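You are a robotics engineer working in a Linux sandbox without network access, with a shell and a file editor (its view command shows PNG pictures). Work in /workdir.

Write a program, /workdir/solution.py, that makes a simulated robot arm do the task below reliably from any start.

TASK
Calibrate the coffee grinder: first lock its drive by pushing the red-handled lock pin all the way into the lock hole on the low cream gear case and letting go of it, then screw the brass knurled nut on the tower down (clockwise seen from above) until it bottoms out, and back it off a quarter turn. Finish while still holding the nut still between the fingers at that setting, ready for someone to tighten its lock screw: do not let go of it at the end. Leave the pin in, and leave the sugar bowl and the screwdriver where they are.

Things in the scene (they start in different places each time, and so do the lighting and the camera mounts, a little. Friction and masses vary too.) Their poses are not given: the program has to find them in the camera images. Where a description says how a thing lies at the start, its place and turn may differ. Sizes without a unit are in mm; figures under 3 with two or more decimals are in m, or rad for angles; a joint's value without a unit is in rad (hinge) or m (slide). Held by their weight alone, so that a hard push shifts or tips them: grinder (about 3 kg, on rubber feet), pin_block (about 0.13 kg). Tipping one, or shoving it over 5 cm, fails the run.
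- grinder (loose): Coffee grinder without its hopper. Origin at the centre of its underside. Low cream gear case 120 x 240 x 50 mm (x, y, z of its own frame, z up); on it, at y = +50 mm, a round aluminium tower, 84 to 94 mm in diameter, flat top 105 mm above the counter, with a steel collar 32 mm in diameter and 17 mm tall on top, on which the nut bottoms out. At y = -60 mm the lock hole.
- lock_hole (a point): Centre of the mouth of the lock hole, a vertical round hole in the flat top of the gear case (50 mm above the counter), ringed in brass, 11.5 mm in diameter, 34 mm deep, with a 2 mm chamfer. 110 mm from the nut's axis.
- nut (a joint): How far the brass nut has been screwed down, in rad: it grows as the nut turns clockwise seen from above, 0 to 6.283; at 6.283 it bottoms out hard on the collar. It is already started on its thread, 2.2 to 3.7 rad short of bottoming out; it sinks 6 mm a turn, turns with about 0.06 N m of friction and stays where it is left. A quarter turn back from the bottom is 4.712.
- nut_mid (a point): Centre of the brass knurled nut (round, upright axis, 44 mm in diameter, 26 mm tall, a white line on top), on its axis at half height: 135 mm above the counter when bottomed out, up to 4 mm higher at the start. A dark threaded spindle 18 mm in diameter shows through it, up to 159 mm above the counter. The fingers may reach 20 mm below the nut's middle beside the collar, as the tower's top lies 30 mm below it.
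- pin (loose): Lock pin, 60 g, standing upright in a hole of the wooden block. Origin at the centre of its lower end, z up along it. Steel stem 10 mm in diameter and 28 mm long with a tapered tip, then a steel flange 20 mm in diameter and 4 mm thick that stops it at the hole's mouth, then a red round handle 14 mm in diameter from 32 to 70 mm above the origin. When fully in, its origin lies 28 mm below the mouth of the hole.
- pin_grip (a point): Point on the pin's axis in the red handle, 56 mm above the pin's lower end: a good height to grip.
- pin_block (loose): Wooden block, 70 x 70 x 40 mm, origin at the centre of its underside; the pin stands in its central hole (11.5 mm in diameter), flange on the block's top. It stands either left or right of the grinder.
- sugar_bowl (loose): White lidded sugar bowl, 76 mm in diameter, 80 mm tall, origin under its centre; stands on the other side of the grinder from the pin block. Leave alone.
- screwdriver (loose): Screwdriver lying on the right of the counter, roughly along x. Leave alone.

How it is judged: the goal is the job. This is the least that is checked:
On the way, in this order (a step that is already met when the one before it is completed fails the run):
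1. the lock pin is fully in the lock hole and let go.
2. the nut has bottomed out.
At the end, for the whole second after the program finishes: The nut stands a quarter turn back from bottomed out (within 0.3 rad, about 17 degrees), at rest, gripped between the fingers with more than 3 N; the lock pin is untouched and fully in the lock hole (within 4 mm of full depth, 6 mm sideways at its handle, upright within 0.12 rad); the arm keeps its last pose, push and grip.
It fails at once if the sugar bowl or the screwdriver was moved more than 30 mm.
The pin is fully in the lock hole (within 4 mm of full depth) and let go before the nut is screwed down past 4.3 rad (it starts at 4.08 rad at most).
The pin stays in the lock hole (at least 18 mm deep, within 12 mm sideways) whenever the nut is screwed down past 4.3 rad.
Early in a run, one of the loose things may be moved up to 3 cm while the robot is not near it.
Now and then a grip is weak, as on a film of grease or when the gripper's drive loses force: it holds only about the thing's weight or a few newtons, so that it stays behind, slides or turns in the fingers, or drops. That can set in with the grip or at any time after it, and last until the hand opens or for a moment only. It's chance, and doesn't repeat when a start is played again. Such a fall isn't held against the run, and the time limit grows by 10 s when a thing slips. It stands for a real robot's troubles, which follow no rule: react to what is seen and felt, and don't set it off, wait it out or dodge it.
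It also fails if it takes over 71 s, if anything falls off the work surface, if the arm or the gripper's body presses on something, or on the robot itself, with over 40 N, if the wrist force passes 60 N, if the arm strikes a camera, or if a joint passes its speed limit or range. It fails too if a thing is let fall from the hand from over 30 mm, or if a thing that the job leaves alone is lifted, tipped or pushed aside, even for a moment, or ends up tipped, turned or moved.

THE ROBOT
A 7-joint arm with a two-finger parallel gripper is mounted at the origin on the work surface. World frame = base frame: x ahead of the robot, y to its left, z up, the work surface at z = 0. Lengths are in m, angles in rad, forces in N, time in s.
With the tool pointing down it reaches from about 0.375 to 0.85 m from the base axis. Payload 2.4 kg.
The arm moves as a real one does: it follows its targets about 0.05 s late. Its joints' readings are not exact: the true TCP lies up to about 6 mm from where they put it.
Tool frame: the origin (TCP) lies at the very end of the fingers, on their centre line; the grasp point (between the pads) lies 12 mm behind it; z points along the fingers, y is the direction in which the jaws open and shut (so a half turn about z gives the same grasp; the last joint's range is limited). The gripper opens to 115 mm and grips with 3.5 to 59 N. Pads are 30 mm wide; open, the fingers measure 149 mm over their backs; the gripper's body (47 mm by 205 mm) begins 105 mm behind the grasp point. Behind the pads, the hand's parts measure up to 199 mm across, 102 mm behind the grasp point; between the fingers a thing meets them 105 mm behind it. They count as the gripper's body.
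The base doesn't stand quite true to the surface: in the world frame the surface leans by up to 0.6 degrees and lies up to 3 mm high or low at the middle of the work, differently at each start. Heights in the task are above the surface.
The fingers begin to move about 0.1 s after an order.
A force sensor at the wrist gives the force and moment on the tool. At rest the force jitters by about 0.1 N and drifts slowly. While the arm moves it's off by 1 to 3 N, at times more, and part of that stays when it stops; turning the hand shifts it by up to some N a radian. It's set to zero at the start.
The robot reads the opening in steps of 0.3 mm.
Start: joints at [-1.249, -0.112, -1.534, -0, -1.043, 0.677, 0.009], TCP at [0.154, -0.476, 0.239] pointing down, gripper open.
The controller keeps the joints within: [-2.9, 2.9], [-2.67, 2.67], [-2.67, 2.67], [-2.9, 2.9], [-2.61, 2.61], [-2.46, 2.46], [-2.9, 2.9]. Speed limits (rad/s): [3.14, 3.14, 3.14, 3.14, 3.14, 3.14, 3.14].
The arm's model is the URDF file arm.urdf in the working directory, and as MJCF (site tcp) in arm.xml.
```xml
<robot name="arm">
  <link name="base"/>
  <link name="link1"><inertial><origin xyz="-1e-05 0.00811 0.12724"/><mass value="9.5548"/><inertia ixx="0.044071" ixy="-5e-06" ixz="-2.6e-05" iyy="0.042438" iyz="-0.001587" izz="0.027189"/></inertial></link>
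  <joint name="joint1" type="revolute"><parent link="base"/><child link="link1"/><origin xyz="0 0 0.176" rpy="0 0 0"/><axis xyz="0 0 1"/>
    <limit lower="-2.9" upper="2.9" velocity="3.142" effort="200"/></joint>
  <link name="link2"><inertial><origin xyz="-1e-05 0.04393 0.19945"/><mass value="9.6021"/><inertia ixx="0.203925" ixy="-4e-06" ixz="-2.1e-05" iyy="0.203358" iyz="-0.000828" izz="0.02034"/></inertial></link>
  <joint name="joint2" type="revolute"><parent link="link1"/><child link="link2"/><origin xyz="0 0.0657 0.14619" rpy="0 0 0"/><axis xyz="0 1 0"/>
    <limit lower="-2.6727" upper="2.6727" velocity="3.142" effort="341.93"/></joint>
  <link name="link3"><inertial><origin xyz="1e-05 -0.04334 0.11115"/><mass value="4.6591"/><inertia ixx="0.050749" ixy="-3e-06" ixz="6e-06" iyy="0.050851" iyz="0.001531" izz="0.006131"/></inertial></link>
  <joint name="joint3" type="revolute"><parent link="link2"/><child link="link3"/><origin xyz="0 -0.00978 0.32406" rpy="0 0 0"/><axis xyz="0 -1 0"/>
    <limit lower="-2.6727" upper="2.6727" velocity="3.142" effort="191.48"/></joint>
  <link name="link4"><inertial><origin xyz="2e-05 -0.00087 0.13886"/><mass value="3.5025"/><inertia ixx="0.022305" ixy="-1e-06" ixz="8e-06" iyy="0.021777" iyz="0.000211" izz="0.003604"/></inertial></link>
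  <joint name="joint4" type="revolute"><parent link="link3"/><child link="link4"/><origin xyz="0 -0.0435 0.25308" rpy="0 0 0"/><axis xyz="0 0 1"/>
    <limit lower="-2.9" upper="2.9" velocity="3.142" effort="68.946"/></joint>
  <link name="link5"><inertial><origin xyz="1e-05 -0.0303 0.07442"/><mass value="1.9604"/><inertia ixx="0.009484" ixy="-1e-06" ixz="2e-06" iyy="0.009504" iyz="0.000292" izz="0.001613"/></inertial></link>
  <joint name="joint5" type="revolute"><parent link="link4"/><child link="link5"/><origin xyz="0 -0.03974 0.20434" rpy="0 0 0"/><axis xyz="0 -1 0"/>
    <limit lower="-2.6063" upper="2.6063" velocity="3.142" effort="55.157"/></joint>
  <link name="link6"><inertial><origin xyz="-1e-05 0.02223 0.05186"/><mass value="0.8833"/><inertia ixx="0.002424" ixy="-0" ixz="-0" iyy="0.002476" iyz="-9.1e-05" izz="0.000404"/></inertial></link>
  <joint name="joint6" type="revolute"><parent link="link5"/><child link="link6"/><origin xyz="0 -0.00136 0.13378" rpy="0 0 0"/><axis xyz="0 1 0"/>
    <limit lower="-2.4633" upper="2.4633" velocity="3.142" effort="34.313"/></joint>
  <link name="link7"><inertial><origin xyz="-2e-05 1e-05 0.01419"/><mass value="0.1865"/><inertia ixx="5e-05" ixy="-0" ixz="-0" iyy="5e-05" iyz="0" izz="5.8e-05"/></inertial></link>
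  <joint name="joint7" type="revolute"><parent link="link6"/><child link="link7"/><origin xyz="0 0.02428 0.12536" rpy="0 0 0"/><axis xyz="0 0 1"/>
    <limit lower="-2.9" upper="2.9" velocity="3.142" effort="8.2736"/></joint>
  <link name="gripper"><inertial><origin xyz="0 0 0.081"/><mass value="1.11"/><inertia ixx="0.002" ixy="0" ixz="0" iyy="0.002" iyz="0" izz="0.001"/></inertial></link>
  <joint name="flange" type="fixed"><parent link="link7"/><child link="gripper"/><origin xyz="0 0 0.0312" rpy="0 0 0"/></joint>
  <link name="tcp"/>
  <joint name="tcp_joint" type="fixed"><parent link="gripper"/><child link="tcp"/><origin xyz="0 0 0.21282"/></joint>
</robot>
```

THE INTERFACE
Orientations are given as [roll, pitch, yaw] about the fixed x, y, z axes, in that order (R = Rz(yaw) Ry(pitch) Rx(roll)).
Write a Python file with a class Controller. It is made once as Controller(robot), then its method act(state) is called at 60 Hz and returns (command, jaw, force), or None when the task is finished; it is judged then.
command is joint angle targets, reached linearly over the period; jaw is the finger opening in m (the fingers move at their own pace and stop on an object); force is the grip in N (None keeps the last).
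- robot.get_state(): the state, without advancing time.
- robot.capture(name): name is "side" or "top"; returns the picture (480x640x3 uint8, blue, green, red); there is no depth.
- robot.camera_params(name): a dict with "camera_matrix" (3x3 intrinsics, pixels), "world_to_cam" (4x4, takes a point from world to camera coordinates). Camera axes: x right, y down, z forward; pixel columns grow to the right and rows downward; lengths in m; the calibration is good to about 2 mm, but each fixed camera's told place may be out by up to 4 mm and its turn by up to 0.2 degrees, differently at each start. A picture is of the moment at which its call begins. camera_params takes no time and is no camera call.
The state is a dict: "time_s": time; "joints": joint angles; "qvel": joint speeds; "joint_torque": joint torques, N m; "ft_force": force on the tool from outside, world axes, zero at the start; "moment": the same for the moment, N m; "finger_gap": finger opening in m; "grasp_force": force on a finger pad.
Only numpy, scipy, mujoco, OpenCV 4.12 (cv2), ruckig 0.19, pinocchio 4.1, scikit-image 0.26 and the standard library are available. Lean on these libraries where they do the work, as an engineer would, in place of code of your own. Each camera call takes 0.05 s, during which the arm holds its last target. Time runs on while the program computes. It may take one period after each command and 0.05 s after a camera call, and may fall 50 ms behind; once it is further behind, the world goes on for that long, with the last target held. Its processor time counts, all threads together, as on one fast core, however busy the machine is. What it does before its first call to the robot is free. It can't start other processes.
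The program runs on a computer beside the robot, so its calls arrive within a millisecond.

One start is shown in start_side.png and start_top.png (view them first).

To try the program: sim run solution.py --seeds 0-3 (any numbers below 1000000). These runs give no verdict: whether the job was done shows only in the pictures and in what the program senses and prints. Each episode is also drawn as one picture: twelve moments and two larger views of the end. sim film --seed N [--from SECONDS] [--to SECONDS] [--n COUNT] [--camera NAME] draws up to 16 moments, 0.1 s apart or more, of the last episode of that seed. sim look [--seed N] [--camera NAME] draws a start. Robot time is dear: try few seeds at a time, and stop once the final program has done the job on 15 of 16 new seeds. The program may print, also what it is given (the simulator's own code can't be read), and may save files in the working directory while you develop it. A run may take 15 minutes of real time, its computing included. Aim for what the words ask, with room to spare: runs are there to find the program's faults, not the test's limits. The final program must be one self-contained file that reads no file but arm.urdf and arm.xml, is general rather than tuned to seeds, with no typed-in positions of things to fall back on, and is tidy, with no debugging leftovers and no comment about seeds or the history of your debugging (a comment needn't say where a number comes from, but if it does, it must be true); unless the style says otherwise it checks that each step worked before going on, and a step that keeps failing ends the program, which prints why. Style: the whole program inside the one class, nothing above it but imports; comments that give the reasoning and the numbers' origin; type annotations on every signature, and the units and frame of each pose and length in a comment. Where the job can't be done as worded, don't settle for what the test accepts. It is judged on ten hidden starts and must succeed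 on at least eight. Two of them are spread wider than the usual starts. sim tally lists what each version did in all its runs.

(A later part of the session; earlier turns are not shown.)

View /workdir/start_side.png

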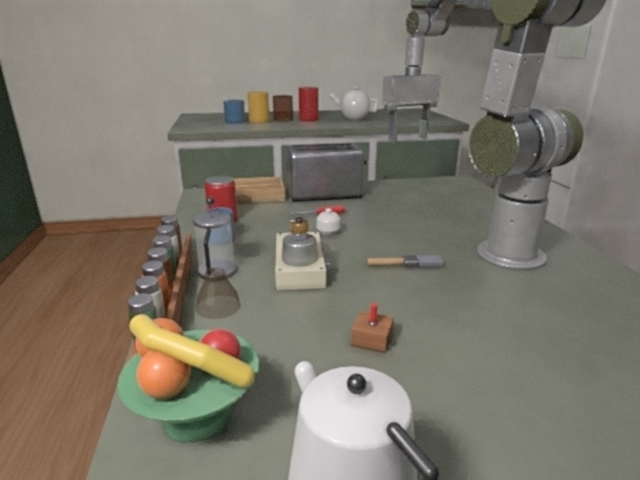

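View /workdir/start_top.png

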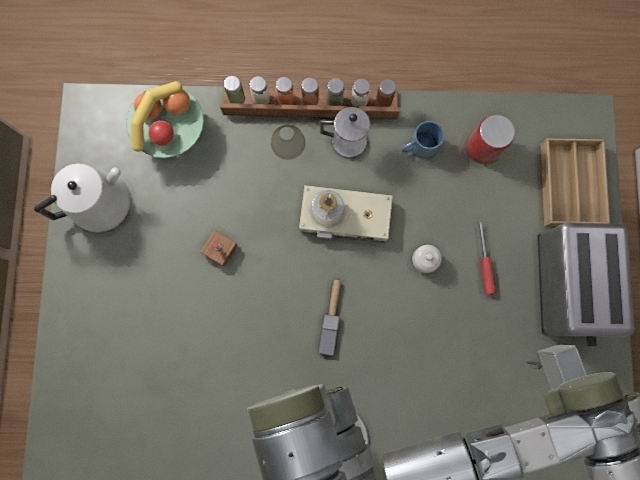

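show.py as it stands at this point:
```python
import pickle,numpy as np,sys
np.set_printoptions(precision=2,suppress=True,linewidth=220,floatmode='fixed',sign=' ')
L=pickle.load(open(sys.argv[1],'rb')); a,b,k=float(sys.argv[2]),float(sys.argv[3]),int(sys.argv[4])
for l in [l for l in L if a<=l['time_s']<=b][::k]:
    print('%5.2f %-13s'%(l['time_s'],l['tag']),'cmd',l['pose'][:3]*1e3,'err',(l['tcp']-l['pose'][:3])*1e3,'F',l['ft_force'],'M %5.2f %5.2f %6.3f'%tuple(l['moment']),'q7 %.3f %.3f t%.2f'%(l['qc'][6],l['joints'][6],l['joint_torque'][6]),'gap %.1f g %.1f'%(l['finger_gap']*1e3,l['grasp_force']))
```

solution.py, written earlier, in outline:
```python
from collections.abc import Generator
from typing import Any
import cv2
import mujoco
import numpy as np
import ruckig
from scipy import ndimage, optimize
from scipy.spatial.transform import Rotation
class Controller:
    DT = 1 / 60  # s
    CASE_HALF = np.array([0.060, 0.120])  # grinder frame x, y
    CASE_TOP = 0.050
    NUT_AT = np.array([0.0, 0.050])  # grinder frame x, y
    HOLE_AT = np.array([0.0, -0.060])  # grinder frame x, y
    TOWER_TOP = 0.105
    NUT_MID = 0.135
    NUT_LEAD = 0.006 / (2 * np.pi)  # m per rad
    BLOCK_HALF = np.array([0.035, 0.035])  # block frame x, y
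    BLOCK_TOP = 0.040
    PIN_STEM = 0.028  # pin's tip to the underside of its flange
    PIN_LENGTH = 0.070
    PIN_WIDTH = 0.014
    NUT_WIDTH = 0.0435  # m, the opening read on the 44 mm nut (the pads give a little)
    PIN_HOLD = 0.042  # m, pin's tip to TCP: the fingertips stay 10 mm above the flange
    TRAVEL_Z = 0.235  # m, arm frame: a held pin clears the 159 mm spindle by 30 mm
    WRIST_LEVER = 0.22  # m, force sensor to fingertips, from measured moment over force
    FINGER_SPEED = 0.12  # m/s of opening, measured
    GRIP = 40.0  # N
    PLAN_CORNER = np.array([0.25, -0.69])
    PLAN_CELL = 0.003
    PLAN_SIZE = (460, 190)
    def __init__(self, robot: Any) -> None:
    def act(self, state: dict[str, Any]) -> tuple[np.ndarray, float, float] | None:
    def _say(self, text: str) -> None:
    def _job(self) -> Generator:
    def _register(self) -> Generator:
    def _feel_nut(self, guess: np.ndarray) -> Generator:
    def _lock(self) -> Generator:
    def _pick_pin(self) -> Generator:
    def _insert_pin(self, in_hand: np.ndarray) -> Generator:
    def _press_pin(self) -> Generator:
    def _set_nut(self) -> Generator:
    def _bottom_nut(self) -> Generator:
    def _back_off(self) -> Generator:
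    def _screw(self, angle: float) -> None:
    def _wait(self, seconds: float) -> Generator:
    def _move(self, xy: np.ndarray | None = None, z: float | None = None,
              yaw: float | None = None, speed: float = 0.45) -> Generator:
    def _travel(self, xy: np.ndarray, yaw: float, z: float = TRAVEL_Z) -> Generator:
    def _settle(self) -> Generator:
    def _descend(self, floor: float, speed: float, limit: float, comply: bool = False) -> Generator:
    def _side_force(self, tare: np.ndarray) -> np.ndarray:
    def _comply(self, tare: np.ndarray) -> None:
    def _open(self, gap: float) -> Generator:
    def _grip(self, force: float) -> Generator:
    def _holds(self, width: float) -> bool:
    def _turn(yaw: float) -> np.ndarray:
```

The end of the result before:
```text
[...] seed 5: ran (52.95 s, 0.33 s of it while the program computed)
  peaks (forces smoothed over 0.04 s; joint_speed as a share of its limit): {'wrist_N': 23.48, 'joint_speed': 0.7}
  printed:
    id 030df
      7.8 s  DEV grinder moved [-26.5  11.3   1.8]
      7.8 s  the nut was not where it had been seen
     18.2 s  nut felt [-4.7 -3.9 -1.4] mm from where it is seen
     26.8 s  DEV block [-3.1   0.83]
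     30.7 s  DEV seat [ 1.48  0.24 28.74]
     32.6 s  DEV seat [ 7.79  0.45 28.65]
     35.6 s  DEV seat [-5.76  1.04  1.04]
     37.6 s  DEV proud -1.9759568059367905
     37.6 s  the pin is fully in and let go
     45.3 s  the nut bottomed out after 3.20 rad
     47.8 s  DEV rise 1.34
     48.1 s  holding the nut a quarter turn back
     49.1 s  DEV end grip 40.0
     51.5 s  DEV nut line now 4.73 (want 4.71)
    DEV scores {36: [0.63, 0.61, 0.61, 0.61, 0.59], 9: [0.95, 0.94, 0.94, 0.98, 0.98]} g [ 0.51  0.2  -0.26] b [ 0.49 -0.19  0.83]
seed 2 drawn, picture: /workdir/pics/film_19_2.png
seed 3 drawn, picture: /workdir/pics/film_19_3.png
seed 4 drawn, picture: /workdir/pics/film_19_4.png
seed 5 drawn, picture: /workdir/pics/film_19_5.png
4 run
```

```bash
cd /workdir; python show.py data/L9e5d3.pkl 22 31 9 | cut -c1-190; python show.py data/L030df.pkl 21 25 9 | cut -c1-190
cat > v.py <<'E'
import pickle,cv2,numpy as np,sys
from solution import Controller as C
rows=[]
for n in sys.argv[1:]:
    pics,P,eye=pickle.load(open(f'data/P{n}.pkl','rb')); c=C.__new__(C); c.projection=P;c.eye=eye
    row=[]
    for t,p in pics[1:5]:
        b=c._find_block(p.astype(np.float32)); print(n,round(t,1),(b*1e3).round(1))
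        def pr(X): h=P@np.r_[X,1]; return h[:2]/h[2]
        o=pr([*b[:2],.04]).astype(int)-25
        v=cv2.resize(p[o[1]:o[1]+50,o[0]:o[0]+50],None,fx=7,fy=7,interpolation=cv2.INTER_CUBIC)
        f=lambda X:tuple(((pr(X)-o+.5)*7-.5).round().astype(int))
        for z in(0,.04):
            for k in([1,1],[1,-1],[-1,1],[-1,-1]): cv2.circle(v,f([*(b[:2]+c._turn(b[2])@k*.035),z]),2,(255,0,0) if z else (0,255,255),-1)
        for z in(.04,.082): cv2.circle(v,f([*b[:2],z]),2,(0,255,0),-1)
        row.append(v)
    rows.append(np.hstack(row))
cv2.imwrite('pics/Z.png',np.vstack(rows))
E
python v.py 9e5d3 8025f 1bfb2 030df
```

View /workdir/pics/Z.png

```text
22.01 travel/move   cmd [ 428.17 -256.72  235.00] err [ 3.63  7.11  1.98] F [-0.92 -1.18  0.46] M -0.09  0.11 -0.013 q7 -2.102 -2.082 t-0.32 gap 54.0 g 0.0
22.16 travel/move   cmd [ 425.37 -262.80  235.00] err [-1.27  0.19  0.07] F [-2.13 -0.11 -0.49] M -0.04  0.08 -0.022 q7 -2.115 -2.113 t-0.27 gap 54.0 g 0.0
22.45 travel/move   cmd [ 425.75 -259.64  235.00] err [-0.93 -3.26 -0.14] F [-1.18  0.39 -0.35] M  0.02  0.01 -0.001 q7 -2.110 -2.115 t0.29 gap 54.5 g 0.0
22.60 travel/move   cmd [ 428.64 -235.64  235.00] err [ -0.66 -16.82  -0.18] F [-0.67 -2.78 -0.65] M -0.13  0.01 -0.001 q7 -2.064 -2.088 t0.41 gap 59.7 g 0.0
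22.75 travel/move   cmd [ 434.76 -184.90  235.00] err [ -2.29 -26.70   0.49] F [-2.65 -1.27 -0.51] M -0.11  0.02 -0.007 q7 -1.964 -2.010 t0.44 gap 60.0 g 0.0
22.90 travel/move   cmd [ 442.77 -118.43  235.00] err [ -2.24 -28.97   1.62] F [-1.92 -1.01 -0.54] M  0.03  0.02 -0.004 q7 -1.823 -1.880 t0.45 gap 60.0 g 0.0
23.05 travel/move   cmd [450.91 -50.93 235.00] err [ -1.04 -28.12   2.29] F [-1.94  0.55 -2.31] M  0.05 -0.01 -0.005 q7 -1.674 -1.733 t0.47 gap 60.0 g 0.0
23.20 travel/move   cmd [ 459.05   16.57  235.00] err [ -2.89 -27.57   1.81] F [-0.06  0.57 -0.26] M  0.02  0.03 -0.013 q7 -1.525 -1.584 t0.45 gap 60.0 g 0.0
23.35 travel/move   cmd [ 467.19   84.07  235.00] err [ -4.38 -27.55   0.89] F [-0.17  0.67  0.44] M  0.03  0.02 -0.007 q7 -1.383 -1.439 t0.43 gap 60.0 g 0.0
23.50 travel/move   cmd [ 475.33  151.57  235.00] err [ -4.23 -27.63   0.77] F [-1.15  0.23  0.94] M  0.03  0.02 -0.003 q7 -1.253 -1.304 t0.39 gap 60.0 g 0.0
23.65 travel/move   cmd [ 483.47  219.07  235.00] err [ -4.32 -27.81   0.32] F [ 0.60  0.98 -0.23] M  0.03  0.01 -0.005 q7 -1.137 -1.182 t0.35 gap 60.0 g 0.0
23.80 travel/move   cmd [ 491.61  286.57  235.00] err [ -4.37 -28.03  -0.26] F [-0.27  0.06  1.85] M  0.03  0.01 -0.004 q7 -1.035 -1.074 t0.41 gap 60.0 g 0.0
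23.95 travel/move   cmd [ 499.68  353.48  235.00] err [ -4.32 -27.71  -0.97] F [-2.08 -1.34 -0.47] M  0.03  0.01 -0.011 q7 -0.948 -0.981 t0.34 gap 60.0 g 0.0
24.10 travel/move   cmd [ 506.10  406.72  235.00] err [ -3.02 -17.89  -2.70] F [-0.55  1.74 -0.75] M  0.15  0.03  0.000 q7 -0.887 -0.908 t0.34 gap 60.0 g 0.0
24.25 travel/move   cmd [ 509.33  433.49  235.00] err [-0.91 -5.73 -4.33] F [-0.61  1.92 -0.78] M  0.20 -0.03  0.002 q7 -0.859 -0.868 t0.28 gap 60.0 g 0.0
24.40 travel/move   cmd [ 509.86  437.88  235.00] err [-1.10  0.00 -4.60] F [-0.87  1.35 -0.79] M  0.13 -0.02  0.000 q7 -0.855 -0.856 t0.31 gap 60.0 g 0.0
24.55 pick_p/move   cmd [ 509.86  437.88  230.50] err [-0.41  0.03  3.53] F [-0.88  0.43  0.87] M  0.03  0.04 -0.007 q7 -0.855 -0.855 t0.29 gap 60.0 g 0.0
24.70 pick_p/move   cmd [ 509.86  437.88  203.51] err [  3.45   2.61  20.79] F [-0.34 -0.04  1.12] M  0.09 -0.13 -0.009 q7 -0.855 -0.855 t0.29 gap 60.0 g 0.0
24.85 pick_p/move   cmd [ 509.86  437.88  156.12] err [  0.64   0.85  24.08] F [-0.53  1.79 -0.62] M  0.02  0.01 -0.010 q7 -0.855 -0.855 t0.31 gap 60.0 g 0.0
25.00 pick_p/move   cmd [ 509.86  437.88  112.43] err [-1.16 -0.19 16.07] F [-0.58  3.37 -1.73] M  0.05  0.02 -0.005 q7 -0.855 -0.855 t0.28 gap 60.0 g 0.0
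25.15 pick_p/move   cmd [ 509.86  437.88   92.76] err [-1.18 -0.28  2.31] F [-0.55  2.03 -3.16] M  0.08 -0.02 -0.001 q7 -0.855 -0.855 t0.31 gap 60.0 g 0.0
25.30 pick_p/settle cmd [ 509.86  437.88   91.05] err [-1.22 -0.68 -4.63] F [-1.02  0.94 -1.99] M  0.02 -0.01 -0.009 q7 -0.855 -0.855 t0.30 gap 60.0 g 0.0
25.45 pick_p/settle cmd [ 509.86  437.88   91.05] err [ 0.37  1.03 -0.66] F [-1.04  0.80 -0.68] M  0.05 -0.02 -0.009 q7 -0.855 -0.855 t0.31 gap 60.0 g 0.0
25.60 pick_p/settle cmd [ 509.86  437.88   91.05] err [-0.22  0.65 -0.03] F [-1.25  0.46 -0.17] M  0.02  0.03 -0.011 q7 -0.855 -0.855 t0.29 gap 60.0 g 0.0
25.75 pick_p/descen cmd [ 509.86  437.88   88.05] err [-0.34  0.49  2.88] F [-1.39  0.44  0.03] M  0.01  0.04 -0.002 q7 -0.855 -0.855 t0.33 gap 60.0 g 0.0
25.90 pick_p/descen cmd [ 509.86  437.88   79.05] err [-0.73  0.33  6.29] F [-1.01  0.15 -0.78] M  0.01  0.03 -0.009 q7 -0.855 -0.855 t0.32 gap 60.0 g 0.0
26.05 pick_p/descen cmd [ 509.86  437.88   70.05] err [-0.21  0.77  6.24] F [-1.19  1.46  0.01] M  0.04 -0.01 -0.012 q7 -0.855 -0.855 t0.33 gap 60.0 g 0.0
26.20 pick_p/descen cmd [ 509.86  437.88   61.05] err [-0.50 -0.02  4.23] F [-1.19  0.81 -0.97] M  0.02  0.01 -0.005 q7 -0.855 -0.855 t0.35 gap 60.0 g 0.0
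26.35 pick_p/descen cmd [ 509.86  437.88   52.05] err [-0.16  0.01  3.69] F [-0.82  0.91 -0.47] M  0.03  0.02 -0.009 q7 -0.855 -0.855 t0.29 gap 60.0 g 0.0
26.50 pick_p/settle cmd [ 509.86  437.88   51.05] err [-0.69 -0.52 -2.40] F [-1.83  0.22 -1.66] M -0.03  0.09 -0.006 q7 -0.855 -0.855 t0.31 gap 60.0 g 0.0
26.65 pick_p/settle cmd [ 509.86  437.88   51.05] err [ 1.07  0.96 -1.04] F [-0.79  0.86 -0.04] M  0.06 -0.01 -0.001 q7 -0.855 -0.855 t0.33 gap 60.0 g 0.0
26.80 pick_p/settle cmd [ 509.86  437.88   51.05] err [-0.43 -0.31 -2.27] F [-1.17  0.68 -0.27] M  0.03  0.01 -0.001 q7 -0.855 -0.855 t0.35 gap 60.0 g 0.0
26.95 pick_p/settle cmd [ 509.86  437.88   51.05] err [-0.41 -0.35 -1.76] F [-1.33  0.44 -0.46] M  0.02  0.02 -0.006 q7 -0.855 -0.855 t0.34 gap 60.0 g 0.0
27.10 grip/wait     cmd [ 509.86  437.88   51.05] err [ 0.06  0.02 -0.50] F [-0.91  0.95 -0.44] M  0.04  0.00 -0.013 q7 -0.855 -0.855 t0.33 gap 59.5 g 0.0
27.25 pick_p/grip   cmd [ 509.86  437.88   51.05] err [-0.03  0.00 -0.19] F [-0.93  0.69 -0.40] M  0.03  0.00 -0.015 q7 -0.855 -0.855 t0.35 gap 44.7 g 0.0
27.40 pick_p/grip   cmd [ 509.86  437.88   51.05] err [-0.04  0.03 -0.09] F [-1.22  0.68 -0.36] M  0.03  0.01 -0.015 q7 -0.855 -0.855 t0.34 gap 26.0 g 0.0
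27.55 pick_p/grip   cmd [ 509.86  437.88   51.05] err [-0.11  0.01 -0.00] F [-1.20  0.69 -0.57] M  0.02  0.03 -0.004 q7 -0.855 -0.855 t0.29 gap 13.2 g 40.0
27.70 pick_p/move   cmd [ 509.86  437.88   51.10] err [-0.09 -0.03 -0.05] F [-1.17  0.54 -0.24] M  0.03  0.02 -0.008 q7 -0.855 -0.855 t0.27 gap 13.2 g 40.0
27.85 pick_p/move   cmd [ 509.86  437.88   57.72] err [-0.76 -0.60 -6.26] F [-1.55  0.44 -1.87] M  0.05  0.01 -0.001 q7 -0.855 -0.855 t0.24 gap 13.2 g 40.0
28.00 pick_p/move   cmd [ 509.86  437.88   69.72] err [-1.79 -1.50 -7.78] F [-0.74  0.71 -1.90] M -0.01  0.05 -0.006 q7 -0.855 -0.855 t0.21 gap 13.2 g 40.0
28.15 pick_p/move   cmd [ 509.86  437.88   81.59] err [ 0.08  0.15 -4.41] F [-1.46  0.15 -1.28] M  0.03  0.02 -0.007 q7 -0.855 -0.854 t0.17 gap 13.2 g 40.0
28.30 pick_p/move   cmd [ 509.86  437.88   86.05] err [ 0.60  0.52  1.41] F [-0.95  0.82  0.03] M  0.06 -0.02 -0.006 q7 -0.855 -0.855 t0.15 gap 13.2 g 40.0
28.45 travel/move   cmd [ 509.86  437.88   89.21] err [-1.37 -1.13 -1.83] F [-0.91  0.93 -1.97] M  0.02  0.02 -0.010 q7 -0.855 -0.855 t0.12 gap 13.2 g 40.0
28.60 travel/move   cmd [ 509.86  437.88  113.22] err [ -1.37  -1.06 -17.36] F [ 0.05  1.45 -4.28] M  0.10 -0.07 -0.008 q7 -0.855 -0.855 t0.07 gap 13.2 g 40.0
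28.75 travel/move   cmd [ 509.86  437.88  159.88] err [ -1.04  -0.69 -23.20] F [-0.25  1.57 -2.14] M  0.05 -0.01 -0.010 q7 -0.855 -0.855 t0.09 gap 13.2 g 40.0
28.90 travel/move   cmd [ 509.86  437.88  206.89] err [  1.11   1.02 -15.31] F [-1.80  1.50 -0.56] M  0.03  0.02 -0.001 q7 -0.855 -0.855 t0.09 gap 13.2 g 40.0
29.05 travel/move   cmd [ 509.86  437.88  231.57] err [ 2.75  2.28  2.50] F [ 0.95 -0.00  2.06] M  0.09 -0.07 -0.010 q7 -0.855 -0.855 t0.06 gap 13.2 g 40.0
29.20 travel/move   cmd [ 509.86  437.88  235.00] err [ 0.96  0.77  7.72] F [-1.12  0.42 -0.04] M  0.03  0.01  0.000 q7 -0.855 -0.854 t0.09 gap 13.2 g 40.0
29.35 travel/move   cmd [ 509.31  433.38  235.00] err [ 0.19  4.14  2.43] F [-0.77  1.57 -0.75] M  0.11 -0.01 -0.016 q7 -0.859 -0.855 t-0.33 gap 13.2 g 40.0
29.50 travel/move   cmd [ 506.06  406.38  235.00] err [ 2.71 17.34 -1.42] F [ 1.36  3.41 -0.74] M  0.24 -0.05 -0.014 q7 -0.887 -0.873 t-0.38 gap 13.2 g 40.0
29.65 travel/move   cmd [ 499.61  352.94  235.00] err [ 3.94 27.14 -1.17] F [-0.55  2.05  0.34] M  0.21 -0.02 -0.012 q7 -0.949 -0.920 t-0.39 gap 13.2 g 40.0
29.80 travel/move   cmd [ 491.54  286.00  235.00] err [  4.68  28.15   1.45] F [-1.66 -0.19 -1.51] M  0.02  0.01 -0.005 q7 -1.036 -1.000 t-0.41 gap 13.2 g 40.0
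29.95 travel/move   cmd [ 483.40  218.50  235.00] err [  2.86  26.56   2.68] F [-3.79 -1.90 -1.26] M -0.02  0.11 -0.021 q7 -1.138 -1.096 t-0.41 gap 13.2 g 40.0
30.10 travel/move   cmd [ 475.26  151.00  235.00] err [  4.75  27.31   3.33] F [-1.36 -0.96 -2.39] M  0.03  0.01 -0.011 q7 -1.254 -1.207 t-0.39 gap 13.2 g 40.0
30.25 travel/move   cmd [ 467.12   83.50  235.00] err [  4.58  27.13   3.73] F [-1.52  1.69 -1.33] M  0.04  0.02 -0.010 q7 -1.385 -1.332 t-0.45 gap 13.2 g 40.0
30.40 travel/move   cmd [ 458.99   16.00  235.00] err [  4.58  26.96   4.05] F [-0.38  0.74 -1.59] M  0.03  0.02 -0.015 q7 -1.526 -1.469 t-0.42 gap 13.2 g 40.0
30.55 travel/move   cmd [450.85 -51.50 235.00] err [  4.51  26.73   4.19] F [-0.36  1.58 -1.04] M  0.04  0.02 -0.017 q7 -1.675 -1.616 t-0.45 gap 13.2 g 40.0
30.70 travel/move   cmd [ 442.71 -119.00  235.00] err [  4.35  26.41   4.23] F [-2.45  0.00 -0.88] M  0.02 -0.08  0.002 q7 -1.824 -1.765 t-0.43 gap 13.2 g 40.0
30.85 travel/move   cmd [ 434.70 -185.43  235.00] err [  1.83  25.94   3.14] F [-1.05 -0.20 -1.45] M  0.03  0.04 -0.009 q7 -1.965 -1.911 t-0.42 gap 13.2 g 40.0
31.00 travel/move   cmd [ 428.60 -235.95  235.00] err [  0.66  15.59   2.67] F [-1.24 -1.36 -0.54] M -0.14  0.04 -0.009 q7 -2.065 -2.031 t-0.35 gap 13.2 g 40.0
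21.01 pick_p/move   cmd [ 486.38 -197.63   92.87] err [-1.33 -0.69  0.35] F [ 0.65 -1.89 -1.23] M -0.06 -0.00 -0.086 q7 -1.948 -1.948 t-0.31 gap 60.0 g 0.0
21.16 pick_p/settle cmd [ 486.38 -197.63   92.65] err [-1.05 -0.88 -2.01] F [ 0.41 -1.85 -0.58] M -0.06  0.00 -0.085 q7 -1.948 -1.948 t-0.30 gap 60.0 g 0.0
21.31 pick_p/settle cmd [ 486.38 -197.63   92.65] err [ 0.41 -0.91 -0.08] F [ 0.84 -1.85 -0.06] M -0.07 -0.03 -0.081 q7 -1.948 -1.948 t-0.35 gap 60.0 g 0.0
21.46 pick_p/descen cmd [ 486.38 -197.63   92.65] err [-0.00 -0.37 -0.07] F [ 0.68 -1.65 -0.33] M -0.07 -0.03 -0.088 q7 -1.948 -1.948 t-0.33 gap 60.0 g 0.0
21.61 pick_p/descen cmd [ 486.38 -197.63   83.65] err [ 0.85 -0.58  6.25] F [ 0.20 -2.30  0.50] M -0.09 -0.08 -0.088 q7 -1.948 -1.948 t-0.29 gap 60.0 g 0.0
21.76 pick_p/descen cmd [ 486.38 -197.63   74.65] err [-0.30 -0.09  5.49] F [ 0.92 -2.65  0.23] M -0.07 -0.03 -0.073 q7 -1.948 -1.948 t-0.29 gap 60.0 g 0.0
21.91 pick_p/descen cmd [ 486.38 -197.63   65.65] err [-0.37 -0.05  4.18] F [ 0.54 -1.65 -0.15] M -0.06 -0.00 -0.064 q7 -1.948 -1.948 t-0.31 gap 60.0 g 0.0
22.06 pick_p/descen cmd [ 486.38 -197.63   56.65] err [-0.23 -0.12  3.66] F [ 0.47 -2.06 -0.47] M -0.08 -0.03 -0.084 q7 -1.948 -1.948 t-0.27 gap 60.0 g 0.0
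22.21 pick_p/settle cmd [ 486.38 -197.63   52.65] err [-0.45  0.01 -1.25] F [ 1.81 -1.79 -1.28] M -0.09 -0.06 -0.081 q7 -1.948 -1.948 t-0.26 gap 60.0 g 0.0
22.36 pick_p/settle cmd [ 486.38 -197.63   52.65] err [ 1.63 -0.89 -0.70] F [ 1.20 -2.14  0.24] M -0.11 -0.10 -0.084 q7 -1.948 -1.948 t-0.26 gap 60.0 g 0.0
22.51 pick_p/settle cmd [ 486.38 -197.63   52.65] err [-0.33 -0.06 -1.57] F [ 0.18 -2.26 -0.55] M -0.08 -0.00 -0.078 q7 -1.948 -1.948 t-0.23 gap 60.0 g 0.0
22.66 pick_p/settle cmd [ 486.38 -197.63   52.65] err [-0.43  0.23 -1.45] F [ 0.24 -1.66 -0.54] M -0.07  0.00 -0.074 q7 -1.948 -1.948 t-0.24 gap 60.0 g 0.0
22.81 grip/wait     cmd [ 486.38 -197.63   52.65] err [ 0.03  0.03 -0.50] F [ 0.69 -1.60 -0.36] M -0.07 -0.02 -0.076 q7 -1.948 -1.948 t-0.22 gap 60.0 g 0.0
22.96 pick_p/grip   cmd [ 486.38 -197.63   52.65] err [ 0.01  0.05 -0.17] F [ 0.35 -1.65 -0.66] M -0.08 -0.02 -0.075 q7 -1.948 -1.948 t-0.22 gap 50.4 g 0.0
23.11 pick_p/grip   cmd [ 486.38 -197.63   52.65] err [ 0.04  0.02 -0.04] F [ 0.69 -1.85 -0.79] M -0.08 -0.01 -0.074 q7 -1.948 -1.948 t-0.20 gap 32.3 g 0.0
23.26 pick_p/grip   cmd [ 486.38 -197.63   52.65] err [ 0.36 -0.05  0.06] F [-0.00 -1.47 -1.03] M -0.05 -0.27 -0.081 q7 -1.948 -1.948 t-0.19 gap 13.7 g 6.9
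23.41 pick_p/grip   cmd [ 486.38 -197.63   52.65] err [ 0.22 -0.04  0.04] F [ 0.75 -2.01 -0.99] M -0.08 -0.04 -0.082 q7 -1.948 -1.948 t-0.23 gap 13.2 g 39.9
23.56 pick_p/move   cmd [ 486.38 -197.63   55.71] err [-0.09  0.07 -3.02] F [ 0.37 -1.82 -1.25] M -0.09 -0.04 -0.077 q7 -1.948 -1.948 t-0.21 gap 13.4 g 22.2
23.71 pick_p/move   cmd [ 486.38 -197.63   67.32] err [-2.96  1.26 -8.54] F [-1.62 -1.43 -3.01] M -0.06  0.06 -0.073 q7 -1.948 -1.948 t-0.21 gap 13.4 g 22.0
23.86 pick_p/move   cmd [ 486.38 -197.63   79.32] err [-0.26  0.12 -5.20] F [-0.10 -1.27 -1.22] M -0.09  0.03 -0.074 q7 -1.948 -1.948 t-0.19 gap 13.4 g 22.0
24.01 pick_p/move   cmd [ 486.38 -197.63   87.44] err [ 0.32 -0.10 -1.15] F [-0.48 -2.13 -0.05] M -0.08  0.00 -0.074 q7 -1.948 -1.948 t-0.15 gap 13.4 g 22.0
24.16 travel/move   cmd [ 486.38 -197.63   88.42] err [-1.08  0.47  0.41] F [ 0.01 -2.42 -1.52] M -0.08  0.03 -0.087 q7 -1.948 -1.948 t-0.14 gap 13.4 g 22.0
24.31 travel/move   cmd [ 486.38 -197.63  103.82] err [ -1.90   0.85 -11.66] F [ 0.88 -1.37 -2.77] M -0.08 -0.01 -0.087 q7 -1.948 -1.948 t-0.14 gap 13.4 g 22.0
24.46 travel/move   cmd [ 486.38 -197.63  144.48] err [ -1.83   0.86 -21.90] F [ 1.10 -0.76 -3.42] M -0.07 -0.01 -0.072 q7 -1.948 -1.948 t-0.15 gap 13.4 g 22.0
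24.61 travel/move   cmd [ 486.38 -197.63  193.99] err [  0.81  -0.25 -18.56] F [ 1.33 -0.90 -1.36] M -0.08 -0.01 -0.082 q7 -1.948 -1.948 t-0.14 gap 13.4 g 22.0
24.76 travel/move   cmd [ 486.38 -197.63  226.83] err [ 2.53 -1.04 -5.45] F [ 1.06 -1.32 -1.07] M -0.11 -0.05 -0.089 q7 -1.948 -1.948 t-0.16 gap 13.4 g 22.0
24.91 travel/move   cmd [ 486.38 -197.63  234.95] err [ 1.94 -0.86  6.56] F [ 0.91 -2.00  0.27] M -0.10 -0.02 -0.081 q7 -1.948 -1.948 t-0.14 gap 13.4 g 22.0
9e5d3 11.5 [ 521.7  439.4 1198.4]
9e5d3 22.2 [ 521.3  439.5 1209.4]
9e5d3 31.3 [ 520.5  432.4 1195.5]
9e5d3 51.4 [ 520.4  432.7 1182.4]
8025f 12.3 [ 591.9 -225.2  607.6]
8025f 22.6 [ 593.  -224.5  573.7]
8025f 30.8 [ 592.6 -225.2  644.8]
8025f 55.7 [ 592.1 -224.7  506.8]
1bfb2 10.6 [ 549.6 -167.7  499.3]
1bfb2 20.1 [ 550.5 -167.2  457.8]
1bfb2 28.1 [ 549.3 -165.3  597.9]
1bfb2 52.2 [ 550.6 -167.8  486.2]
030df 7.8 [ 491.  -193.5  832.1]
030df 18.2 [ 491.1 -193.7  838. ]
030df 26.8 [ 488.  -192.9  837.3]
030df 51.2 [ 488.2 -192.7  828.8]
```

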